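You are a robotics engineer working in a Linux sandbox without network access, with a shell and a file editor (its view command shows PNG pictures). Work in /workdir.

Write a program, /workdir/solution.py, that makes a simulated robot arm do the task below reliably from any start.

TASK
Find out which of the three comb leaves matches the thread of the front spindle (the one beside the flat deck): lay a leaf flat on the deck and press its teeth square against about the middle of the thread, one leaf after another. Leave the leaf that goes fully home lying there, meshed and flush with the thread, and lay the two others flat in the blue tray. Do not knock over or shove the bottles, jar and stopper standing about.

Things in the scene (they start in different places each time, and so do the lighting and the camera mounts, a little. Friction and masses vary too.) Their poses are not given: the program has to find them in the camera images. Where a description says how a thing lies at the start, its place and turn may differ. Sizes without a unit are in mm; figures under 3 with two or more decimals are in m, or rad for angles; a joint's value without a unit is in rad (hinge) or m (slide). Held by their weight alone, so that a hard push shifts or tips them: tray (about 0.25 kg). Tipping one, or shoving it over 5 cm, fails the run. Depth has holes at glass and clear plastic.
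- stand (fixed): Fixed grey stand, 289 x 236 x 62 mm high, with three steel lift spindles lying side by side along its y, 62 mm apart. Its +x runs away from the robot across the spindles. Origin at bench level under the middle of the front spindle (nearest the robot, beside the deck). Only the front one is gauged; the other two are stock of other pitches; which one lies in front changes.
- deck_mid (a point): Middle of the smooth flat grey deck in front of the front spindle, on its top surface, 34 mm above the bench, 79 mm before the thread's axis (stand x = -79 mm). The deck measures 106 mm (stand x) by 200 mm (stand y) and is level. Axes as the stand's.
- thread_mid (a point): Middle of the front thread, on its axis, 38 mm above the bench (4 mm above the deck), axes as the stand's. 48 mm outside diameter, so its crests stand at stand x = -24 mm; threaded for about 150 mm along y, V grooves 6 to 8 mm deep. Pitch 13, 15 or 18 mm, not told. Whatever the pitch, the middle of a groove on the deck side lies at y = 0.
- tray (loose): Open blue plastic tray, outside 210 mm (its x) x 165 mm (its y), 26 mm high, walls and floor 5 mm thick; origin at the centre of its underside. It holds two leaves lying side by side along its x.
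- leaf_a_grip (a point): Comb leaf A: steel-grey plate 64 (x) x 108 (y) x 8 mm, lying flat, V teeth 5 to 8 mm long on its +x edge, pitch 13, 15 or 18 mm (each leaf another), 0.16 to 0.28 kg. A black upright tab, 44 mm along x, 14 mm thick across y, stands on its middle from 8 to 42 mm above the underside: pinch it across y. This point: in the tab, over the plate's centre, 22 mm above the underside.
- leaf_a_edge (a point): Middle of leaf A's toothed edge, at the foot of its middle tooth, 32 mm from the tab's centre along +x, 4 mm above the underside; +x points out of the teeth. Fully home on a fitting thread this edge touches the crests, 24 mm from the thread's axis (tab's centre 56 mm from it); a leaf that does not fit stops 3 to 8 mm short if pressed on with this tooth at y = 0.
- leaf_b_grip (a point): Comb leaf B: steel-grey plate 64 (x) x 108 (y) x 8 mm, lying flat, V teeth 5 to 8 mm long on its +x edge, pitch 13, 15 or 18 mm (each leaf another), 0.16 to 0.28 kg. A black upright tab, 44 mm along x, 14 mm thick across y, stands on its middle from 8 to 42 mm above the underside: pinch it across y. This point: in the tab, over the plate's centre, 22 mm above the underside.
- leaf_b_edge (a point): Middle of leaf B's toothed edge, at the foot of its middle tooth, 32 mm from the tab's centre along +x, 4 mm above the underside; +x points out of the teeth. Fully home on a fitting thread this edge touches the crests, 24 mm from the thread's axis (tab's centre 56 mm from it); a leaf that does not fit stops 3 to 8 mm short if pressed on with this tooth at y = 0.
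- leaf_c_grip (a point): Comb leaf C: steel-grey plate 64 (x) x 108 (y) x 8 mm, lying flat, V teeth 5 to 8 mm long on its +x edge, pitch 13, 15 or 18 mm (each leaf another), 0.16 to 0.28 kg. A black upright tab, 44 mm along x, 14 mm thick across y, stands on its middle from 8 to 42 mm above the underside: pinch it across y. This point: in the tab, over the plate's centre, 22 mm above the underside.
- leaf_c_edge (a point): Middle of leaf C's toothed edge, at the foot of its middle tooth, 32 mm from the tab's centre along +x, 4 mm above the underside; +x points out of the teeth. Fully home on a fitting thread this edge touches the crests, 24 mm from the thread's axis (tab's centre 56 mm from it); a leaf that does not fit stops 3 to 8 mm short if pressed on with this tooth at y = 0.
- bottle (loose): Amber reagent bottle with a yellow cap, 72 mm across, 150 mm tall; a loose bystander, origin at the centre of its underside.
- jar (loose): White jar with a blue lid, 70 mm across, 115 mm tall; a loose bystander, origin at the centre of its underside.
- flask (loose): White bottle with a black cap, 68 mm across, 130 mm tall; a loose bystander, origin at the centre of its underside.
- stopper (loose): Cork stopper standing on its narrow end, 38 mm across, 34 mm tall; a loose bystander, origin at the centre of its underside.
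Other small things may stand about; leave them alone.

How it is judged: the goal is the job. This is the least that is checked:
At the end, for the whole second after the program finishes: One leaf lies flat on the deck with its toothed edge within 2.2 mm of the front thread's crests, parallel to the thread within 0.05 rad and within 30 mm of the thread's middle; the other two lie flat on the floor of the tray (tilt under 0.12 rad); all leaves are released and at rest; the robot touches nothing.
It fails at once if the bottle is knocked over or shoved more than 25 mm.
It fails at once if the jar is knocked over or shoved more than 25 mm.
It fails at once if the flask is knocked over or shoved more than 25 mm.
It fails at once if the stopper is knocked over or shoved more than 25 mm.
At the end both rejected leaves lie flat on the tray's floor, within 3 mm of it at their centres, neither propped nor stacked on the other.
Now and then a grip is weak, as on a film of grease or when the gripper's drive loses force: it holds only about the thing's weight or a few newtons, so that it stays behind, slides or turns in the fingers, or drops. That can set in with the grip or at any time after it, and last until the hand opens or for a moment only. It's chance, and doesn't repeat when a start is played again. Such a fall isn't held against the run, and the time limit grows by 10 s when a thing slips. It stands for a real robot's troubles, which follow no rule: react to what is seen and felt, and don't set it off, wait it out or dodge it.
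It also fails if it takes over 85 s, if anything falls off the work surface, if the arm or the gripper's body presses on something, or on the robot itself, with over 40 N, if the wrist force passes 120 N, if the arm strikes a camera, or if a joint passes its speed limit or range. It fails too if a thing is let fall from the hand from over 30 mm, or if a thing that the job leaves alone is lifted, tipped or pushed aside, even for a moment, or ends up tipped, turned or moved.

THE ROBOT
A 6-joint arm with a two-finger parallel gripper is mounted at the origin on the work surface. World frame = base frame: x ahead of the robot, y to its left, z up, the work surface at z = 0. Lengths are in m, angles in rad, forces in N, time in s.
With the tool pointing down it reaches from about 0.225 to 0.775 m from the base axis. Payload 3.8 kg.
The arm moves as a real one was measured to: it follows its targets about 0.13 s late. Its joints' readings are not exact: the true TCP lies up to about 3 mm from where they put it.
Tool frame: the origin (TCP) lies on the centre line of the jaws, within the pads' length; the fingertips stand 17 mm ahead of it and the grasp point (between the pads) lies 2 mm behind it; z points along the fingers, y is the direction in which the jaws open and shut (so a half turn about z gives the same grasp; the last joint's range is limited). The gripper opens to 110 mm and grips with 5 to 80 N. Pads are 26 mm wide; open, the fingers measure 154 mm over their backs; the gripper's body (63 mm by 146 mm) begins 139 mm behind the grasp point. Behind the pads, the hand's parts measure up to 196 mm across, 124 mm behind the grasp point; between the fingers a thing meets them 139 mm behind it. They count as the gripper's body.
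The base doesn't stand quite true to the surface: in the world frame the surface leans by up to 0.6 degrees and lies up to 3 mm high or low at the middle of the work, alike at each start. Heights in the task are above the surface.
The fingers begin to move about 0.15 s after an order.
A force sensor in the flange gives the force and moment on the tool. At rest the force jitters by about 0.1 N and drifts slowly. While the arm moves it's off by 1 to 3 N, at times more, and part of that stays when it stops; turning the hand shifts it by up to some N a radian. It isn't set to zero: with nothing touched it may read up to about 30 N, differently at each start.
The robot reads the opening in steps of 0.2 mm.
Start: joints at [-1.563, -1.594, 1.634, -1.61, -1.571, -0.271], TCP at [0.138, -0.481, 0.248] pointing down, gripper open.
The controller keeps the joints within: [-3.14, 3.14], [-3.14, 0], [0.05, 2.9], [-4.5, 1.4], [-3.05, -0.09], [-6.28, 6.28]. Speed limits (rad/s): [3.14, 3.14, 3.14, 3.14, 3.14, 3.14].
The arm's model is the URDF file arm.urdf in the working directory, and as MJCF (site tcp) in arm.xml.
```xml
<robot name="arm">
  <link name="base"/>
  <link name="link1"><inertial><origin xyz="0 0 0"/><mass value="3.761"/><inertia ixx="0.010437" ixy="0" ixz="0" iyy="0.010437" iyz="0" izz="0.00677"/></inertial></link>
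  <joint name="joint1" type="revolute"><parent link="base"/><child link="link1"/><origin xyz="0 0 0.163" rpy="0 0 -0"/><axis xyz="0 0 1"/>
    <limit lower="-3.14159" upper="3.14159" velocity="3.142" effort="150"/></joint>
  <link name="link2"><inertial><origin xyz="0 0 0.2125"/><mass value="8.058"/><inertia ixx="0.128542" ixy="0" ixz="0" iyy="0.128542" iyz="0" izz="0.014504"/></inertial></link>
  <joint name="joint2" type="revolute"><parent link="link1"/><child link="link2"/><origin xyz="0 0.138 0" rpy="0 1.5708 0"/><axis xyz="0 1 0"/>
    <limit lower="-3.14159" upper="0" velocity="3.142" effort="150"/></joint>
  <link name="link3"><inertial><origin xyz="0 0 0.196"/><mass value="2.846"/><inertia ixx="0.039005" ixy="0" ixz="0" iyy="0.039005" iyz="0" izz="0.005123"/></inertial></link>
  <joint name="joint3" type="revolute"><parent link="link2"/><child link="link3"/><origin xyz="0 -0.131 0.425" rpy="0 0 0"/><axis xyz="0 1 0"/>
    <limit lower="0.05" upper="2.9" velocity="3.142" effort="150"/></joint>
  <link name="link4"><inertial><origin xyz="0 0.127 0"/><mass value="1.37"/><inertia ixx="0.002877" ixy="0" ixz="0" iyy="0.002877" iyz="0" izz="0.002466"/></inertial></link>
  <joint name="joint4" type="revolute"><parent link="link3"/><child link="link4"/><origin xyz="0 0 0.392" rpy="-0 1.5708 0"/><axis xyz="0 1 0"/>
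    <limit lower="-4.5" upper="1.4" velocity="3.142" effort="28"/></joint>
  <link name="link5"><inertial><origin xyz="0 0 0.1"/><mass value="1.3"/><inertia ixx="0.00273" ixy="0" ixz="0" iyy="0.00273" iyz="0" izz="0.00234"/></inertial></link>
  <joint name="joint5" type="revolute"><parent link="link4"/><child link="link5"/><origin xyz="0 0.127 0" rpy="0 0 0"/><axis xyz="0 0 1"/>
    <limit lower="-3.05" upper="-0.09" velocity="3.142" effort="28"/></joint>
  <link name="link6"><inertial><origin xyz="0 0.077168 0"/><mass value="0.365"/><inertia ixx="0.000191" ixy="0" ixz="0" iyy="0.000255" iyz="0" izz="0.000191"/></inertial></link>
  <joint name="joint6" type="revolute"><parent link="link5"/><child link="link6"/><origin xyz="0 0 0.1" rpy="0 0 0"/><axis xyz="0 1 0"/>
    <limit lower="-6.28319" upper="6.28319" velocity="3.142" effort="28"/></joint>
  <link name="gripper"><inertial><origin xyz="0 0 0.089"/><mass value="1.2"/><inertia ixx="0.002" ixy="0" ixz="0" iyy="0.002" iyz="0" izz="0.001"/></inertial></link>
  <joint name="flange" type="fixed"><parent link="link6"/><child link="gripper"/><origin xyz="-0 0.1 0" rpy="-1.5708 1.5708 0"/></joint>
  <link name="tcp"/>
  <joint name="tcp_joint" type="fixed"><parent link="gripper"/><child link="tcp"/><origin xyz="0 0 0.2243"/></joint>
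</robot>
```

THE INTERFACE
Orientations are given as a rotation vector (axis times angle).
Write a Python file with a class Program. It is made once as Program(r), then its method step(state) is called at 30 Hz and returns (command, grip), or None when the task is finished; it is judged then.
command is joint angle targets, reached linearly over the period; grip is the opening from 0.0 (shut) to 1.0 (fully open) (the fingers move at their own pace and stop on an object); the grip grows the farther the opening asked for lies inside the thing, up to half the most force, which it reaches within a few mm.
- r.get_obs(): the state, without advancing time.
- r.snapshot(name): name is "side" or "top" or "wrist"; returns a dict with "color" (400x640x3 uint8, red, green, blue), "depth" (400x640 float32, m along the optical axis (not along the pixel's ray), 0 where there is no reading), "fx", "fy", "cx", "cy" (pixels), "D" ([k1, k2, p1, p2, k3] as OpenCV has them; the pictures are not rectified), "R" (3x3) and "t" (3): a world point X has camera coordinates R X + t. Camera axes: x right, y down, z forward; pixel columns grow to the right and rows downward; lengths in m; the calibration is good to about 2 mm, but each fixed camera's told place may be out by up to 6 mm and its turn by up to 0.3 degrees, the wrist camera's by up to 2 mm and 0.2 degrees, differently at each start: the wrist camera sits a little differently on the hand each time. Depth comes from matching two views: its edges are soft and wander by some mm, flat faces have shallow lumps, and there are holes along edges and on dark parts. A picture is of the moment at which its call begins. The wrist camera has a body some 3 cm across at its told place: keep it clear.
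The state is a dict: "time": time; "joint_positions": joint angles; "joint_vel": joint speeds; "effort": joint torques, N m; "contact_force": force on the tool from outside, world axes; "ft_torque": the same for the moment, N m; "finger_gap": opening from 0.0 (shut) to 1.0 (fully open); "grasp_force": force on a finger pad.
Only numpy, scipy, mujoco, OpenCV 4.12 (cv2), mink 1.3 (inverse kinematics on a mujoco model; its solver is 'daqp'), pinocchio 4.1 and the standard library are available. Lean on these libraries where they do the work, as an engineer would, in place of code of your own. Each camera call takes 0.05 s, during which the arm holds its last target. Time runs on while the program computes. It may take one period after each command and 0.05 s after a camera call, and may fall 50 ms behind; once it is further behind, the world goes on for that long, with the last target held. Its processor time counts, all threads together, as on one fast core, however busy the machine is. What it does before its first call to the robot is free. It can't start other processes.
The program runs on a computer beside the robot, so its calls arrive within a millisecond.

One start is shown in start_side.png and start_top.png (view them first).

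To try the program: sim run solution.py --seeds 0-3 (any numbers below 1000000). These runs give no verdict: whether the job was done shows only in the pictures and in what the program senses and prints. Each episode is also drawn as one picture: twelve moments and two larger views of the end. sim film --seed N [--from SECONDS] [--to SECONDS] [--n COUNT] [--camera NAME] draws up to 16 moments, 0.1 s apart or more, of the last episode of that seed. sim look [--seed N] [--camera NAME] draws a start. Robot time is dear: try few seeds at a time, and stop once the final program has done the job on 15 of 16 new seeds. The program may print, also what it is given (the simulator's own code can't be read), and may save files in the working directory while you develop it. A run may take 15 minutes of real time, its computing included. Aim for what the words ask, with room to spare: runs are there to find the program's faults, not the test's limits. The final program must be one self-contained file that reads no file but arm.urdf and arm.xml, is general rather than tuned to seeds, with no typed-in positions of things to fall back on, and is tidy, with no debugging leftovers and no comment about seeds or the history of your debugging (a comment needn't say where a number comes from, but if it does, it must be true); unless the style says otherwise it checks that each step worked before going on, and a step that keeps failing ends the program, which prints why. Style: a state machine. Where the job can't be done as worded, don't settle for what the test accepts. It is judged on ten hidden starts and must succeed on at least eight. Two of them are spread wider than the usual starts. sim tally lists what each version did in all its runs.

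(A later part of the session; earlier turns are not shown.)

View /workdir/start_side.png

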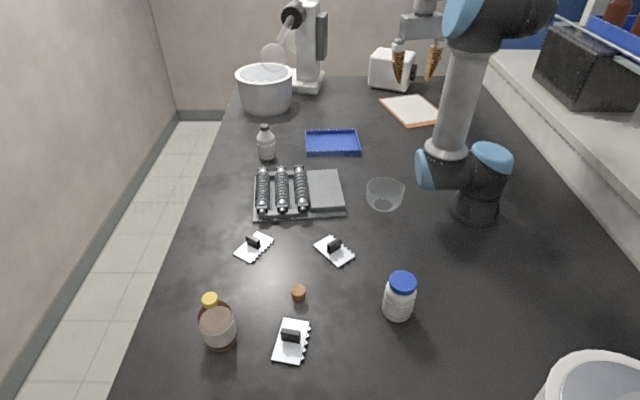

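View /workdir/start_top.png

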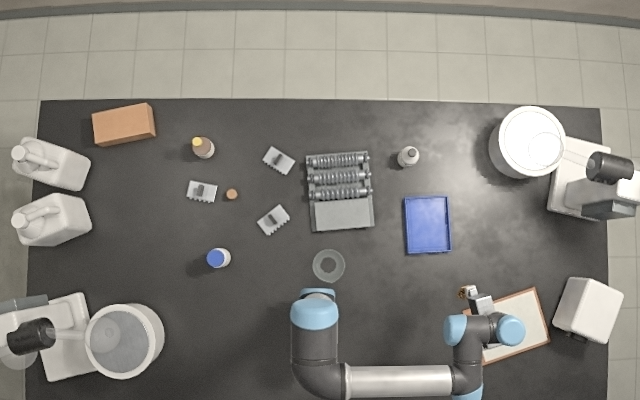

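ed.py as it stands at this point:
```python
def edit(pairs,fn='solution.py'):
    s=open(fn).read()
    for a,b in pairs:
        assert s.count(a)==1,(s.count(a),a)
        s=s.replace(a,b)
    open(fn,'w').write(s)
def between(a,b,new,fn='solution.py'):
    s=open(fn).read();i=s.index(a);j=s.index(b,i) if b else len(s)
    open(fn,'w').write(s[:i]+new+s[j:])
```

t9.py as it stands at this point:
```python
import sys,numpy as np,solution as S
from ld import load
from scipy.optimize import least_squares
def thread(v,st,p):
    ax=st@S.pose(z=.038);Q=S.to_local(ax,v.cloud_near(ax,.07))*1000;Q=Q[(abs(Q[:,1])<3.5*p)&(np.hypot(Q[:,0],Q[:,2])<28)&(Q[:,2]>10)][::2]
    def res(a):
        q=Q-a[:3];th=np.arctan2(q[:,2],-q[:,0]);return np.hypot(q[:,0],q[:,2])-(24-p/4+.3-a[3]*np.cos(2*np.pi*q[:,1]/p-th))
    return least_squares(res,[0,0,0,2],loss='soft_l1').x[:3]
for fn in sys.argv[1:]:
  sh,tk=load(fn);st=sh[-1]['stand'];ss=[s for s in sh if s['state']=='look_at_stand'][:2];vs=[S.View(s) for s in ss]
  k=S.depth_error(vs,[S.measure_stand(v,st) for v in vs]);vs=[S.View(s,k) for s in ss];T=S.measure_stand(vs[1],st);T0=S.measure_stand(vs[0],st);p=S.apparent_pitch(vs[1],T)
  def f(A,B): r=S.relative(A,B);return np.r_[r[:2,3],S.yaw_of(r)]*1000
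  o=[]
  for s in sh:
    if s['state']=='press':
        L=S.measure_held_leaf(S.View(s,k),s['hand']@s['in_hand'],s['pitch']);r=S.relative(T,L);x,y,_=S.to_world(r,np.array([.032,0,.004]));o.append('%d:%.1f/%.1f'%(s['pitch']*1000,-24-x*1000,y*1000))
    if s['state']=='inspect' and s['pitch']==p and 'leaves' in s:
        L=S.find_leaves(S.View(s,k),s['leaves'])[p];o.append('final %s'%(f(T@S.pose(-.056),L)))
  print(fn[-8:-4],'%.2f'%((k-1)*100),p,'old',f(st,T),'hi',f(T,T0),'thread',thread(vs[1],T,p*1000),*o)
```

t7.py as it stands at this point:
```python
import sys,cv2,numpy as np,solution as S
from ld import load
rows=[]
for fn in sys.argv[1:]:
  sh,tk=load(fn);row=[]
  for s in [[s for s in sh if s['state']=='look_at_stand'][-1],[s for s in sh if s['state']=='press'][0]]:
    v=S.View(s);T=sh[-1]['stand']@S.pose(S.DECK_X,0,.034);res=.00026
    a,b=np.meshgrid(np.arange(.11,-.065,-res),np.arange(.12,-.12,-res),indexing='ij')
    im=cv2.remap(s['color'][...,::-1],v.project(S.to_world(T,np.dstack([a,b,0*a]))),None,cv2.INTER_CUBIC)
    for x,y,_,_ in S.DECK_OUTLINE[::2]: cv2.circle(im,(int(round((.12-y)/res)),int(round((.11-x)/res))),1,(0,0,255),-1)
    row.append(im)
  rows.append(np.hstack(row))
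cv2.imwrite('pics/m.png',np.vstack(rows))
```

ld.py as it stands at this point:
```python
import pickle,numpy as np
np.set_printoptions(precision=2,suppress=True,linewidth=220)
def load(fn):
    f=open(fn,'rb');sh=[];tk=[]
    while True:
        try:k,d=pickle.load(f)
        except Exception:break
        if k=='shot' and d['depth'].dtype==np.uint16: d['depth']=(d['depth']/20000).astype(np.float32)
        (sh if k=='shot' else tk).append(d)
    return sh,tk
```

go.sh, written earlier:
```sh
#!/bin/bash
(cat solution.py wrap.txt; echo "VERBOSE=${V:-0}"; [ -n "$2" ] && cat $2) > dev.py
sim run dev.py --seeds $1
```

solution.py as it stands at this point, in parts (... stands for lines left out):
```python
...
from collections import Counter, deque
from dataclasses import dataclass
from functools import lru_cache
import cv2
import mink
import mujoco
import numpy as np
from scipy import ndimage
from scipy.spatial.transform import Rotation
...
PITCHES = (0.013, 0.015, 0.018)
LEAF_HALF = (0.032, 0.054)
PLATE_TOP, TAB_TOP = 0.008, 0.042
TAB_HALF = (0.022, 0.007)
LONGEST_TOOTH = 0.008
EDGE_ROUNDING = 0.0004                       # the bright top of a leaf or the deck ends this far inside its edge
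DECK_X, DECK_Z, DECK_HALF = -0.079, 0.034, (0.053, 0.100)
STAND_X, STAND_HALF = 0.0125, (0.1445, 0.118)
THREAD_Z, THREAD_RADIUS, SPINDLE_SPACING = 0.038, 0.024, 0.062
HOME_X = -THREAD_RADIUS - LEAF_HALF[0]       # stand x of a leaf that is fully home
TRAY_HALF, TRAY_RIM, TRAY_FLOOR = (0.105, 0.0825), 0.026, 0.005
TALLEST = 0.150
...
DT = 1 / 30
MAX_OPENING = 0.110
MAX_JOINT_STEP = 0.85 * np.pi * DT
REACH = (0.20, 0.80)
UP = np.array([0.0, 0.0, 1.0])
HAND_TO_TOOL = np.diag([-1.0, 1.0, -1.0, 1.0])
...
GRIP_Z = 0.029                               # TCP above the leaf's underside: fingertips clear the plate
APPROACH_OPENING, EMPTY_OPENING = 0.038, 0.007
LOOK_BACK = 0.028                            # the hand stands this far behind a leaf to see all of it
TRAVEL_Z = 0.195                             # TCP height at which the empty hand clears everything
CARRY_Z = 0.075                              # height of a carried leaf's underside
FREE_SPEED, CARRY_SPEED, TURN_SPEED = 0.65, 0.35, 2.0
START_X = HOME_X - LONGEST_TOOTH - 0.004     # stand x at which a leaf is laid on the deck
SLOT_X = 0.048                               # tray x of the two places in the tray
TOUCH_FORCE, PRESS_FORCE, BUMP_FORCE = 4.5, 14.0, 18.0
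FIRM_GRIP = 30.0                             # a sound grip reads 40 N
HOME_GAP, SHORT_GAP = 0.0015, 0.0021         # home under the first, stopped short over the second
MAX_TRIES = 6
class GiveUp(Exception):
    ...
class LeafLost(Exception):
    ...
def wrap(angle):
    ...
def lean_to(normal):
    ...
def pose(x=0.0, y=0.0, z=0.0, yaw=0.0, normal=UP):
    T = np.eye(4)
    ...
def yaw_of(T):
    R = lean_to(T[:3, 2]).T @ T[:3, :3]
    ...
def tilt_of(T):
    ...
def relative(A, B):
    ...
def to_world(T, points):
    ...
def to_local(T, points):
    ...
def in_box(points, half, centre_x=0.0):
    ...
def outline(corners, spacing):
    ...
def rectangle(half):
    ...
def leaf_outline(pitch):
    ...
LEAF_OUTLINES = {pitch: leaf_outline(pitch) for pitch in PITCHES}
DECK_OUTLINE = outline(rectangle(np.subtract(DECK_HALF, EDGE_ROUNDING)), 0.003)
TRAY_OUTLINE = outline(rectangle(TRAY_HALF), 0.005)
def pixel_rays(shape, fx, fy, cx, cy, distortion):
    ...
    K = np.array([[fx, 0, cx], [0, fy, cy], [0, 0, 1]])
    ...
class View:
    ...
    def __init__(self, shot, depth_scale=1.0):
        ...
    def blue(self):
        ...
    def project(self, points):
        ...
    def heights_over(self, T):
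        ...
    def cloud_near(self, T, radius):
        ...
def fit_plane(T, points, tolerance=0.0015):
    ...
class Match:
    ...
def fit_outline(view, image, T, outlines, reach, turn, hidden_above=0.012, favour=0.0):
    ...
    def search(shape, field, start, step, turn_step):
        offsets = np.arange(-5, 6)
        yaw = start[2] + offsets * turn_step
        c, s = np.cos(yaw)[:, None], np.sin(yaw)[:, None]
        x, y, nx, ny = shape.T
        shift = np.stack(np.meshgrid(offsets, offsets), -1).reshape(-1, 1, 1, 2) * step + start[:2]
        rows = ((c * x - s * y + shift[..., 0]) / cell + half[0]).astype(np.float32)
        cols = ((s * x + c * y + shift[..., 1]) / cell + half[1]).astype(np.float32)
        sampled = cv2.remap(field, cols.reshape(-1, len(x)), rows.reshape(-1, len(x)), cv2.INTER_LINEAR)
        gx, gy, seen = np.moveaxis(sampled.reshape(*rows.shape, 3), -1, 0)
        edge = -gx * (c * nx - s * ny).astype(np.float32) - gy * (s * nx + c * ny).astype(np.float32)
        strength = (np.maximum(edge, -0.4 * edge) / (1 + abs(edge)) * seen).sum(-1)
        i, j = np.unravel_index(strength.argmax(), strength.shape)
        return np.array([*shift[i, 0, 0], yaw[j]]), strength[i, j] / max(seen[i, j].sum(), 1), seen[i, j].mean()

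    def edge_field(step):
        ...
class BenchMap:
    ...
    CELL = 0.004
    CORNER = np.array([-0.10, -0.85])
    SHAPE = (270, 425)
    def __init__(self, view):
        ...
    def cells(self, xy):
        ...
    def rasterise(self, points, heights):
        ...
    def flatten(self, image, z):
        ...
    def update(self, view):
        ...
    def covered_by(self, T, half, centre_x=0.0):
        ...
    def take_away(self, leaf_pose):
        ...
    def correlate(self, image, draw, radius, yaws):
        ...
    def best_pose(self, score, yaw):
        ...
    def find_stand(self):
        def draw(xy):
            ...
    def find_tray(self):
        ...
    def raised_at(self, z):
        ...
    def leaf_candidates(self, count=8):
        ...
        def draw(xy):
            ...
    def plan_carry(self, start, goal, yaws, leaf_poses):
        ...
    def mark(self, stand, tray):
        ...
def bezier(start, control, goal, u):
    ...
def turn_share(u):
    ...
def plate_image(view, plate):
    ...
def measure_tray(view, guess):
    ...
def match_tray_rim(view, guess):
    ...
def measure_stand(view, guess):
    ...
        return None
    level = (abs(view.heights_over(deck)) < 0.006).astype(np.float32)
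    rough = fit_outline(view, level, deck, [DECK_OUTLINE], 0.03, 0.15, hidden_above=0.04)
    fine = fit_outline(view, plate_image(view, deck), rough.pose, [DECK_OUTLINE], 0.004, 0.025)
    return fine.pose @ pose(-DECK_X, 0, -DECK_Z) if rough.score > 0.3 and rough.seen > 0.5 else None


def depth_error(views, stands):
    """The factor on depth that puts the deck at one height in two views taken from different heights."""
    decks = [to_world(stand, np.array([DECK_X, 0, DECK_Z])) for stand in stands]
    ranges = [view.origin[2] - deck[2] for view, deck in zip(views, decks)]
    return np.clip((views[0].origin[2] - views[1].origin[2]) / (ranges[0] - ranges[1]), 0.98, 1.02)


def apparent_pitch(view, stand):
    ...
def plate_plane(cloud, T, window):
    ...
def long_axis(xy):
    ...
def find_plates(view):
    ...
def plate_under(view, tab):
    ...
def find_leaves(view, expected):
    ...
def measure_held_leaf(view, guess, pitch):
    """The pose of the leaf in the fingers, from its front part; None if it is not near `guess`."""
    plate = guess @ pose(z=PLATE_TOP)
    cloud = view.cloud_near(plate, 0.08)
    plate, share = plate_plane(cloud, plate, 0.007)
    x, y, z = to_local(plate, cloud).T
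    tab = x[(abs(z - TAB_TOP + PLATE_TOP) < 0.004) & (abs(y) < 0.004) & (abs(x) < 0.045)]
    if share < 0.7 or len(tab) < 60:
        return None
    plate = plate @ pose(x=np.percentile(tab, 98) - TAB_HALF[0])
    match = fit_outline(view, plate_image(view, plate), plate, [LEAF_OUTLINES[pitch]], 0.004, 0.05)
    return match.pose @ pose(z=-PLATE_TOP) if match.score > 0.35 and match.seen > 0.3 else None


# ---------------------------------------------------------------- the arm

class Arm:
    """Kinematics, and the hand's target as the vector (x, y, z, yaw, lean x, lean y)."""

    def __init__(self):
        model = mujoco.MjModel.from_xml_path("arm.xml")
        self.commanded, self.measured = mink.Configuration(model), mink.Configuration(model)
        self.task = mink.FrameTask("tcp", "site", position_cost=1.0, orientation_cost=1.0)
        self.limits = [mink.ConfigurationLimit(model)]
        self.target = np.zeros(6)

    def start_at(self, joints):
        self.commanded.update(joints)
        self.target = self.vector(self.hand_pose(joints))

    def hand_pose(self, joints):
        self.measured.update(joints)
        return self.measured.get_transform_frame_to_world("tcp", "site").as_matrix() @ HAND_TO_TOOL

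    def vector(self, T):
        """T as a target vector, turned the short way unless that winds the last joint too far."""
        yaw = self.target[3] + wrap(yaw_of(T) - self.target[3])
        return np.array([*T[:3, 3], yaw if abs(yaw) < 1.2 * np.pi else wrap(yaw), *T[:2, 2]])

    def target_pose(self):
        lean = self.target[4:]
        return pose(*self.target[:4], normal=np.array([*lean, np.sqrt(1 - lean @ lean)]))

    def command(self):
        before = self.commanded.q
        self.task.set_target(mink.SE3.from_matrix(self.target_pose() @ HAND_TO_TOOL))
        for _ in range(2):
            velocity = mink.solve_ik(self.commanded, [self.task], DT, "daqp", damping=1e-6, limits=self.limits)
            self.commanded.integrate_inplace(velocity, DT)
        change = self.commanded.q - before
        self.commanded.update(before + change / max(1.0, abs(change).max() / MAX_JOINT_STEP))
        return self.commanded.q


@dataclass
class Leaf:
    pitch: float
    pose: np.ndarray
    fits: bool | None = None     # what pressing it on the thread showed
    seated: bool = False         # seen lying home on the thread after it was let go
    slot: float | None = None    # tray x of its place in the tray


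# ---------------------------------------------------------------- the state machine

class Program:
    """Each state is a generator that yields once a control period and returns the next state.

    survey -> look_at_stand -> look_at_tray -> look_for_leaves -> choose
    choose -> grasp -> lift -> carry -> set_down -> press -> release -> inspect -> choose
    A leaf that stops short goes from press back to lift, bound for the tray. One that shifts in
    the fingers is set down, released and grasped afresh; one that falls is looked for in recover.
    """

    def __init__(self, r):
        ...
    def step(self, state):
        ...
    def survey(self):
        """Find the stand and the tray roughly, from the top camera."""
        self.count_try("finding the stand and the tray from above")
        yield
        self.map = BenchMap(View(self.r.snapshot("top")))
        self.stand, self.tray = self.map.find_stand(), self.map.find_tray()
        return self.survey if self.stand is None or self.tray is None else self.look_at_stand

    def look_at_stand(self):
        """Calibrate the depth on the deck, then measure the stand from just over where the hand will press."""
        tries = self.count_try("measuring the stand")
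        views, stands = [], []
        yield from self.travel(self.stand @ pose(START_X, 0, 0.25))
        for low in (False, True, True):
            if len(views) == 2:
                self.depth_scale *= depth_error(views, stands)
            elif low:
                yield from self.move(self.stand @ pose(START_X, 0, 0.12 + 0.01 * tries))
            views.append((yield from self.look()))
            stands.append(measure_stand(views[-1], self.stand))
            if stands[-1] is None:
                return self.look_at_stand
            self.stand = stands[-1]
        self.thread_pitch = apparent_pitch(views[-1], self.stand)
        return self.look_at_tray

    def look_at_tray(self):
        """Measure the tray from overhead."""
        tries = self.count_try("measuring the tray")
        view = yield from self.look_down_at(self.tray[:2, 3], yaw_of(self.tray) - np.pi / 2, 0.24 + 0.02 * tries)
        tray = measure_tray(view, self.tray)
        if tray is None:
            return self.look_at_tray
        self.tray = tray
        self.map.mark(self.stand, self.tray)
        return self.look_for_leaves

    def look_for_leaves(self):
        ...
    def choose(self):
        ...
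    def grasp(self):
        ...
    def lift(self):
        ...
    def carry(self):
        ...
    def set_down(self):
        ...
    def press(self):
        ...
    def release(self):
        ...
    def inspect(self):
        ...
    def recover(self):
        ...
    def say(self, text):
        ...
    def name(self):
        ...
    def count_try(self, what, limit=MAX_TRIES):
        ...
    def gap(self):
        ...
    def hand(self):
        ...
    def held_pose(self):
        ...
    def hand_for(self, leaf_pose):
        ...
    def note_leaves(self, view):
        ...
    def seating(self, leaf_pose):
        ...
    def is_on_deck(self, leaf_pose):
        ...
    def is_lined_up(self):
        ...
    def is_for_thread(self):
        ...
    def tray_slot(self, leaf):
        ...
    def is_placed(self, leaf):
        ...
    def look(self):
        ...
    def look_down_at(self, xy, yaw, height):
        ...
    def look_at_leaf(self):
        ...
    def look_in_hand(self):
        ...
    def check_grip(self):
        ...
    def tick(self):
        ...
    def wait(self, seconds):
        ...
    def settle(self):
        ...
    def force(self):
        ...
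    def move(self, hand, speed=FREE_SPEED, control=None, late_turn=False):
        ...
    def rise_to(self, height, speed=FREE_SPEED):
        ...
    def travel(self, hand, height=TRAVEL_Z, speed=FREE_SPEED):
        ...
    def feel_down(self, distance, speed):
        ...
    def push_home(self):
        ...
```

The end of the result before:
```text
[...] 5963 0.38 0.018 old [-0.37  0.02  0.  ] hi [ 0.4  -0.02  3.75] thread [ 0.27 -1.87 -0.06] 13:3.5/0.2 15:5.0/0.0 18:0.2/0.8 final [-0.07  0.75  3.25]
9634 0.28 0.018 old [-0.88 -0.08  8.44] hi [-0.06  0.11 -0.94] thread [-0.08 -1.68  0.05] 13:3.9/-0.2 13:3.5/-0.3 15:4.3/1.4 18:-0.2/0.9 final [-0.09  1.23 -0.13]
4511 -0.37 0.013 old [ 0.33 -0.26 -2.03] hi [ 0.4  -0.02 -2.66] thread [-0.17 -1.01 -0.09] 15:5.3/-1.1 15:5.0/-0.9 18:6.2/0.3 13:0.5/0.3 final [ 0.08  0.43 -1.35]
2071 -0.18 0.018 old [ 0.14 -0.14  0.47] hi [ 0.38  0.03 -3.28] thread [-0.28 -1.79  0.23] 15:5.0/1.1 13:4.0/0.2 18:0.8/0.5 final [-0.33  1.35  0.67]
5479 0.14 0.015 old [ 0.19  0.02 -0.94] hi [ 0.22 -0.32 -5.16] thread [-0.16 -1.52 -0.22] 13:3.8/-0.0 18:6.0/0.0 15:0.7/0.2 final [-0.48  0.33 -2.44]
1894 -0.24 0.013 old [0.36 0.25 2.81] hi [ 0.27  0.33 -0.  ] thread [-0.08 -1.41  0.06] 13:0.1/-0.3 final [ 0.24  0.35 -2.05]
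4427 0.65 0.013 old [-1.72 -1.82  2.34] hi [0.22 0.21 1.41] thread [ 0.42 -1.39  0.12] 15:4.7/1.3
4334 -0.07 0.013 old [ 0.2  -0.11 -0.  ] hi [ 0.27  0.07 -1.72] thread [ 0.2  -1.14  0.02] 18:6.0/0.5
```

```bash
cd /workdir; cat > e9.py <<'E'
from ed import *
between("    def look_at_stand(self):","    def look_at_tray(",'''    def calibrate(self):
        """Come down over the deck, measuring it from two heights to correct the wrist camera's depth."""
        tries = self.count_try("measuring the stand")
        views, stands = [], []
        for go, height in ((self.travel, 0.24), (self.move, 0.12)):
            yield from go(self.stand @ pose(START_X, 0, height + 0.01 * tries))
            views.append((yield from self.look()))
            stands.append(measure_stand(views[-1], self.stand))
            if stands[-1] is None:
                return self.calibrate
            self.stand = stands[-1]
        self.depth_scale *= depth_correction(views, stands)
        return self.look_at_stand

    def look_at_stand(self):
        """Measure the stand from just over where the hand will press, so that the camera's errors cancel."""
        view = yield from self.look()
        stand = measure_stand(view, self.stand)
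        if stand is None:
            return self.calibrate
        self.stand, self.thread_pitch = stand, apparent_pitch(view, stand)
        return self.look_at_tray

''')
edit([("def depth_error(","def depth_correction("),("is None else self.look_at_stand\n","is None else self.calibrate\n"),("survey -> look_at_stand ->","survey -> calibrate -> look_at_stand ->")])
E
python3 e9.py; awk 'length>120{print FILENAME":"FNR}' solution.py; md5sum solution.py; sim run solution.py --seeds 200-207
```

```text
239de20fbbdd0d1b363033675ef8d53e  solution.py
seed 200: ran (55.28 s, 0.24 s of it while the program computed)
  peaks (forces smoothed over 0.04 s; joint_speed as a share of its limit): {'wrist_N': 19.17, 'joint_speed': 0.71}
  printed:
    [ 17.0 s] 18 mm leaf: 6.2 mm from the crests
    [ 34.4 s] 13 mm leaf: 3.9 mm from the crests
    [ 52.3 s] 15 mm leaf: 0.6 mm from the crests
    [ 53.9 s] 15 mm leaf let go: 0.3 mm from the crests, skew 0.001 rad
    [ 54.0 s] done: one leaf is home on the thread and two lie in the tray
seed 201: ran (53.95 s, 0.28 s of it while the program computed)
  peaks (forces smoothed over 0.04 s; joint_speed as a share of its limit): {'wrist_N': 18.81, 'joint_speed': 0.85}
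  printed:
    [ 17.2 s] 15 mm leaf: 5.6 mm from the crests
    [ 35.0 s] 18 mm leaf: 6.4 mm from the crests
    [ 50.9 s] 13 mm leaf: 0.8 mm from the crests
    [ 52.5 s] 13 mm leaf let go: 0.2 mm from the crests, skew -0.002 rad
    [ 52.6 s] done: one leaf is home on the thread and two lie in the tray
seed 202: ran (53.44 s, 0.38 s of it while the program computed)
  peaks (forces smoothed over 0.04 s; joint_speed as a share of its limit): {'wrist_N': 18.23, 'joint_speed': 0.85}
  printed:
    [ 17.2 s] 18 mm leaf: 6.2 mm from the crests
    [ 34.8 s] 13 mm leaf: 3.5 mm from the crests
    [ 50.4 s] 15 mm leaf: 0.5 mm from the crests
    [ 52.1 s] 15 mm leaf let go: 0.1 mm from the crests, skew -0.002 rad
    [ 52.1 s] done: one leaf is home on the thread and two lie in the tray
seed 203: ran (55.16 s, 0.26 s of it while the program computed)
  peaks (forces smoothed over 0.04 s; joint_speed as a share of its limit): {'wrist_N': 18.35, 'joint_speed': 0.85}
  printed:
    [ 16.7 s] 13 mm leaf: 3.9 mm from the crests
    [ 33.6 s] 18 mm leaf: 6.5 mm from the crests
    [ 52.1 s] 15 mm leaf: 0.8 mm from the crests
    [ 53.7 s] 15 mm leaf let go: 0.5 mm from the crests, skew -0.000 rad
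    [ 53.9 s] done: one leaf is home on the thread and two lie in the tray
seed 204: ran (69.08 s, 0.4 s of it while the program computed)
  peaks (forces smoothed over 0.04 s; joint_speed as a share of its limit): {'wrist_N': 18.05, 'joint_speed': 0.82}
  printed:
    [ 18.6 s] the 15 mm leaf has shifted in the fingers
    [ 26.5 s] 15 mm leaf: 5.0 mm from the crests
    [ 36.6 s] the 18 mm leaf slipped out of the fingers
    [ 47.1 s] 18 mm leaf: 5.9 mm from the crests
    [ 66.0 s] 13 mm leaf: -0.1 mm from the crests
    [ 67.6 s] 13 mm leaf let go: 0.3 mm from the crests, skew -0.001 rad
    [ 67.8 s] done: one leaf is home on the thread and two lie in the tray
seed 205: ran (68.71 s, 0.14 s of it while the program computed)
  peaks (forces smoothed over 0.04 s; joint_speed as a share of its limit): {'wrist_N': 19.03, 'joint_speed': 0.63}
  printed:
    [ 20.3 s] 18 mm leaf: 5.4 mm from the crests
    [ 38.5 s] 15 mm leaf: 4.3 mm from the crests
    [ 56.9 s] 13 mm leaf: 2.1 mm from the crests
    [ 65.7 s] 13 mm leaf: -0.2 mm from the crests
    [ 67.3 s] 13 mm leaf let go: -0.2 mm from the crests, skew -0.006 rad
    [ 67.4 s] done: one leaf is home on the thread and two lie in the tray
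seed 206: ran (53.94 s, 0.24 s of it while the program computed)
  peaks (forces smoothed over 0.04 s; joint_speed as a share of its limit): {'wrist_N': 17.25, 'joint_speed': 0.85}
  printed:
    [ 16.5 s] 18 mm leaf: 6.3 mm from the crests
    [ 32.9 s] 15 mm leaf: 5.4 mm from the crests
    [ 50.8 s] 13 mm leaf: 0.5 mm from the crests
    [ 52.5 s] 13 mm leaf let go: 0.7 mm from the crests, skew 0.000 rad
    [ 52.6 s] done: one leaf is home on the thread and two lie in the tray
seed 207: ran (60.38 s, 0.28 s of it while the program computed)
  peaks (forces smoothed over 0.04 s; joint_speed as a share of its limit): {'wrist_N': 19.01, 'joint_speed': 0.7}
  printed:
    [ 20.3 s] 18 mm leaf: 5.7 mm from the crests
    [ 38.4 s] 15 mm leaf: 4.9 mm from the crests
    [ 57.3 s] 13 mm leaf: -0.3 mm from the crests
    [ 59.0 s] 13 mm leaf let go: -0.4 mm from the crests, skew -0.005 rad
    [ 59.1 s] done: one leaf is home on the thread and two lie in the tray
seed 200 drawn, picture: /workdir/pics/film_35_200.png
seed 201 drawn, picture: /workdir/pics/film_35_201.png
seed 202 drawn, picture: /workdir/pics/film_35_202.png
seed 203 drawn, picture: /workdir/pics/film_35_203.png
seed 204 drawn, picture: /workdir/pics/film_35_204.png
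seed 205 drawn, picture: /workdir/pics/film_35_205.png
seed 206 drawn, picture: /workdir/pics/film_35_206.png
seed 207 drawn, picture: /workdir/pics/film_35_207.png
8 run
```

```bash
cd /workdir; sim film --seed 205 --from 54.5 --to 60 --n 12 --camera wrist; cp pics/part_*_205.png pics/p205.png; cat > i5.txt <<'E'
_B2 = Program
class Program(_B2):
    def choose(s):
        if s.leaf is None: s.leaf = s.leaves[s.thread_pitch]
        elif s.leaf.seated: s.f.flush(); raise GiveUp('probe')
        return (yield from super().choose())
E
V=1 ./go.sh 205 i5.txt | tee /tmp/a; F=$(grep -ho 'data/r_.*pkl' /tmp/a); python3 t9.py $F; python3 t7.py $F
```

View /workdir/pics/p205.png

View /workdir/pics/m.png

```text
picture: /workdir/pics/part_1_205.png
seed 205: ran (25.02 s, 0.21 s of it while the program computed)
  peaks (forces smoothed over 0.04 s; joint_speed as a share of its limit): {'wrist_N': 17.79, 'joint_speed': 0.61}
  printed:
    data/r_3749241199.pkl
    [ 22.0 s] 13 mm leaf: 2.1 mm from the crests
    [ 23.7 s] 13 mm leaf let go: -0.5 mm from the crests, skew -0.000 rad
    [ 23.7 s] giving up: probe
    survey@0.0 calibrate@0.0 look_at_stand@2.8 look_at_tray@3.0 look_for_leaves@4.8 choose@9.3 grasp@9.5 lift@13.8 carry@14.6 set_down@17.9 press@19.5 release@22.0 inspect@22.8 choose@23.7
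    thread 0.013 [(0.013, True, [-0.5, 0.3, -0.2]), (0.015, None, [140.3, 988.9, -1.1]), (0.018, None, [306.4, 577.9, -1.6])]
seed 205 drawn, picture: /workdir/pics/film_36_205.png
1 run
Traceback (most recent call last):
  File "/workdir/t9.py", line 11, in <module>
    k=S.depth_error(vs,[S.measure_stand(v,st) for v in vs]);vs=[S.View(s,k) for s in ss];T=S.measure_stand(vs[1],st);T0=S.measure_stand(vs[0],st);p=S.apparent_pitch(vs[1],T)
      ^^^^^^^^^^^^^
AttributeError: module 'solution' has no attribute 'depth_error'
```

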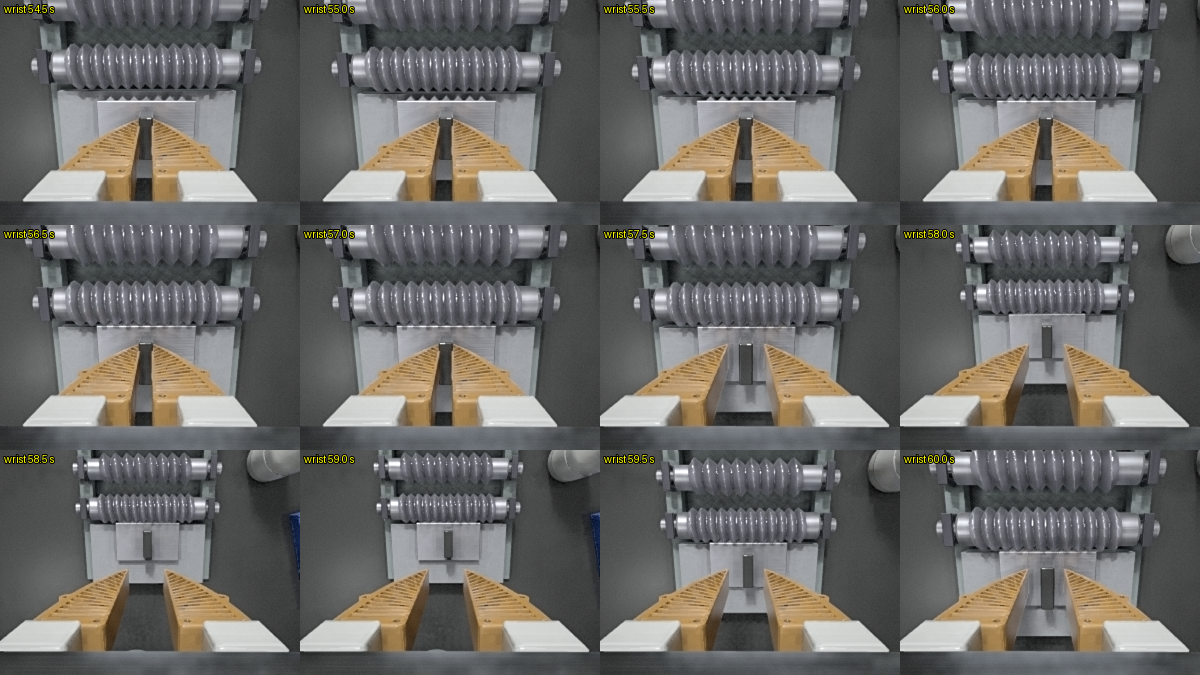

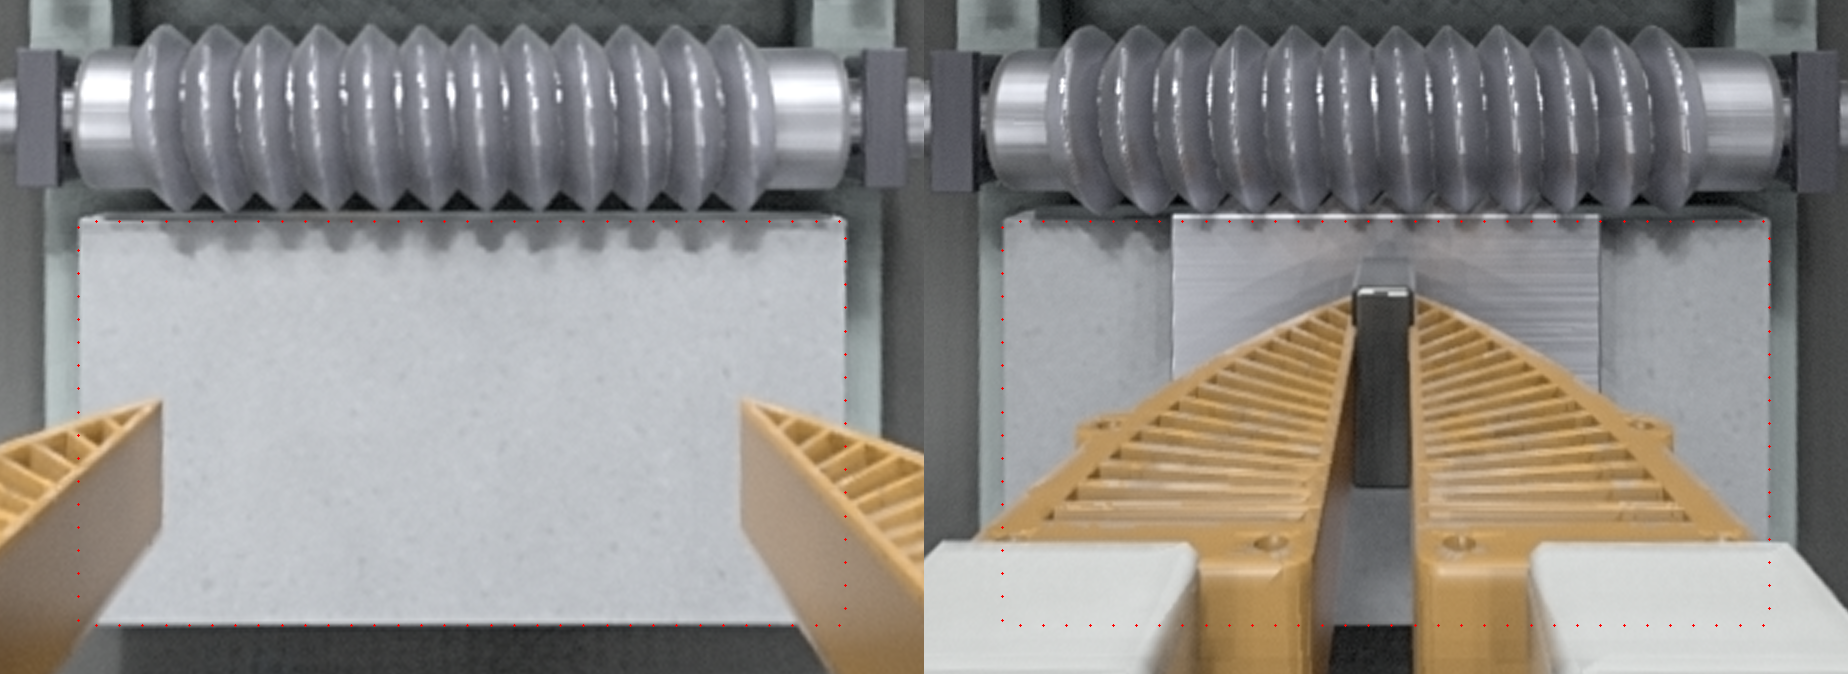

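```bash
cd /workdir; cp solution.py v1.py; cat > t10.py <<'E'
import sys,glob,importlib,numpy as np
from ld import load
S=importlib.import_module(sys.argv[1]);orig=S.fit_outline;L=[]
def spy(*a,**k): L.append(orig(*a,**k));return L[-1]
S.fit_outline=spy;H=[];F=[];D=[];TR=[];miss=0
for fn in sorted(glob.glob('data/r_*')):
  sh,tk=load(fn);st=sh[-1]['stand'];ss=[s for s in sh if s['state'] in('calibrate','look_at_stand')][:2];vs=[S.View(s) for s in ss]
  k=S.depth_correction(vs,[S.measure_stand(v,st) for v in vs]);D+=[m.score for m in L[-4:]];v=S.View(ss[1],k);T=S.measure_stand(v,st);p=S.apparent_pitch(v,T);o=[]
  def gap(P): return -24-1000*S.to_world(S.relative(T,P),np.array([.032,0,.004]))[0]
  for s in sh:
    v=S.View(s,k)
    if s['state']=='look_at_tray': S.measure_tray(v,s['tray']);TR.append(L[-1].score)
    elif s['holding']:
        P=S.measure_held_leaf(v,s['hand']@s['in_hand'],s['pitch']);H.append(L[-1].score)
        if s['state']=='press': o.append('%d:%.1f(kin %.1f s%.2f)'%(s['pitch']*1000,gap(P) if P is not None else 99,gap(s['hand']@s['in_hand']),L[-1].score))
    elif s['state'] in('inspect','grasp','look_for_leaves') and 'leaves' in s:
        n=len(L);f=S.find_leaves(v,s['leaves']);F+=[(m.score,m.margin,s['state']=='look_for_leaves') for m in L[n:] if m.seen>.6]
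        if s['pitch'] and s['pitch'] not in f: miss+=1
        elif s['state']=='inspect' and s['pitch']==p: o.append('final %.1f s%.2f'%(gap(f[p]),min(m.score for m in L[n:])))
  print(fn[-8:-4],p,*o)
F=np.array(F);print('held',np.sort(H)[:4],'free',np.sort(F[:,0])[:4],'margin',np.sort(F[:,1])[:5],'deck',np.sort(D)[:3],'tray',min(TR),'miss',miss)
E
python3 - <<'E'
from ed import *
edit([("""        strength = (np.maximum(edge, -0.4 * edge) / (1 + abs(edge)) * seen).sum(-1)
""","""        aligned = edge * edge / (gx * gx + gy * gy + 1e-6)
        strength = (np.maximum(edge, -0.4 * edge) / (1 + abs(edge)) * aligned ** 2 * seen).sum(-1)
""")])
E
export OMP_NUM_THREADS=1; python3 t10.py v1 > /tmp/v1 & python3 t10.py solution > /tmp/v2; wait; cat /tmp/v1 /tmp/v2
```

```text
5875 0.018 15:4.9(kin 5.4 s0.76) 13:3.8(kin 4.1 s0.76) 18:0.2(kin 0.2 s0.59)
2429 0.015 13:3.9(kin 4.0 s0.75) 18:6.3(kin 6.5 s0.76) 15:0.8(kin 0.2 s0.66) final 0.4 s0.55
0252 0.018 13:3.6(kin 4.0 s0.71) 15:5.0(kin 5.4 s0.71) 18:0.4(kin -0.1 s0.58) final 0.6 s0.62
5103 0.013 18:6.7(kin 6.7 s0.67) 15:5.2(kin 5.2 s0.68) 13:0.8(kin 0.3 s0.57) final 0.6 s0.59
5963 0.018 13:3.5(kin 3.4 s0.74) 15:5.0(kin 5.0 s0.74) 18:0.2(kin -0.3 s0.63) final 0.1 s0.63
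9634 0.018 13:3.9(kin -5.2 s0.74) 13:3.5(kin 3.3 s0.73) 15:4.3(kin 4.5 s0.74) 18:-0.2(kin -0.5 s0.63) final 0.1 s0.06
4511 0.013 15:5.3(kin -4.1 s0.70) 15:5.0(kin 4.8 s0.72) 18:6.2(kin 6.4 s0.72) 13:0.5(kin 0.2 s0.65) final -0.1 s0.58
2071 0.018 15:5.0(kin 5.1 s0.71) 13:4.0(kin 4.3 s0.71) 18:0.8(kin 0.2 s0.61) final 0.4 s0.59
5479 0.015 13:3.8(kin 3.7 s0.71) 18:6.0(kin 6.2 s0.73) 15:0.7(kin 0.0 s0.66) final 0.5 s0.62
1894 0.013 13:0.1(kin -0.2 s0.60) final -0.2 s0.57
4427 0.013 15:4.7(kin 4.4 s0.70)
4334 0.013 18:6.0(kin 6.1 s0.65)
1199 0.013 13:-0.4(kin -0.6 s0.56) final -0.5 s0.58
held [0.56 0.57 0.58 0.59] free [0.05 0.06 0.06 0.54] margin [0.   0.   0.02 0.05 0.1 ] deck [0.5  0.51 0.53] tray 0.6487266 miss 0
5875 0.018 15:5.1(kin 5.4 s0.71) 13:4.0(kin 4.1 s0.73) 18:0.2(kin 0.2 s0.53)
2429 0.015 13:4.0(kin 3.9 s0.72) 18:6.4(kin 6.4 s0.72) 15:0.7(kin 0.1 s0.59) final 0.1 s0.51
0252 0.018 13:3.9(kin 3.9 s0.67) 15:5.0(kin 5.3 s0.67) 18:0.3(kin -0.2 s0.51) final 0.4 s0.58
5103 0.013 18:6.6(kin 6.6 s0.64) 15:5.1(kin 5.1 s0.64) 13:0.5(kin 0.2 s0.49) final 0.5 s0.55
5963 0.018 13:3.7(kin 3.4 s0.71) 15:5.0(kin 5.0 s0.71) 18:0.2(kin -0.3 s0.58) final 0.1 s0.59
9634 0.018 13:3.7(kin -5.4 s0.69) 13:3.2(kin 3.1 s0.68) 15:4.1(kin 4.3 s0.68) 18:-0.6(kin -0.7 s0.54) final -0.2 s0.04
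4511 0.013 15:5.4(kin -4.2 s0.66) 15:4.9(kin 4.7 s0.68) 18:6.3(kin 6.3 s0.69) 13:0.6(kin 0.1 s0.61) final -0.2 s0.55
2071 0.018 15:5.1(kin 5.2 s0.67) 13:4.1(kin 4.4 s0.66) 18:0.8(kin 0.3 s0.55) final 0.4 s0.55
5479 0.015 13:3.7(kin 3.6 s0.67) 18:6.3(kin 6.2 s0.70) 15:0.4(kin -0.1 s0.58) final 0.3 s0.58
1894 0.013 13:-0.2(kin -0.3 s0.49) final -0.2 s0.52
4427 0.013 15:4.7(kin 4.4 s0.65)
4334 0.013 18:6.0(kin 6.1 s0.61)
1199 0.013 13:0.1(kin -0.6 s0.45) final -0.2 s0.51
held [0.45 0.49 0.49 0.51] free [0.03 0.03 0.04 0.5 ] margin [0.   0.   0.02 0.05 0.1 ] deck [0.42 0.47 0.47] tray 0.62820494 miss 0
```

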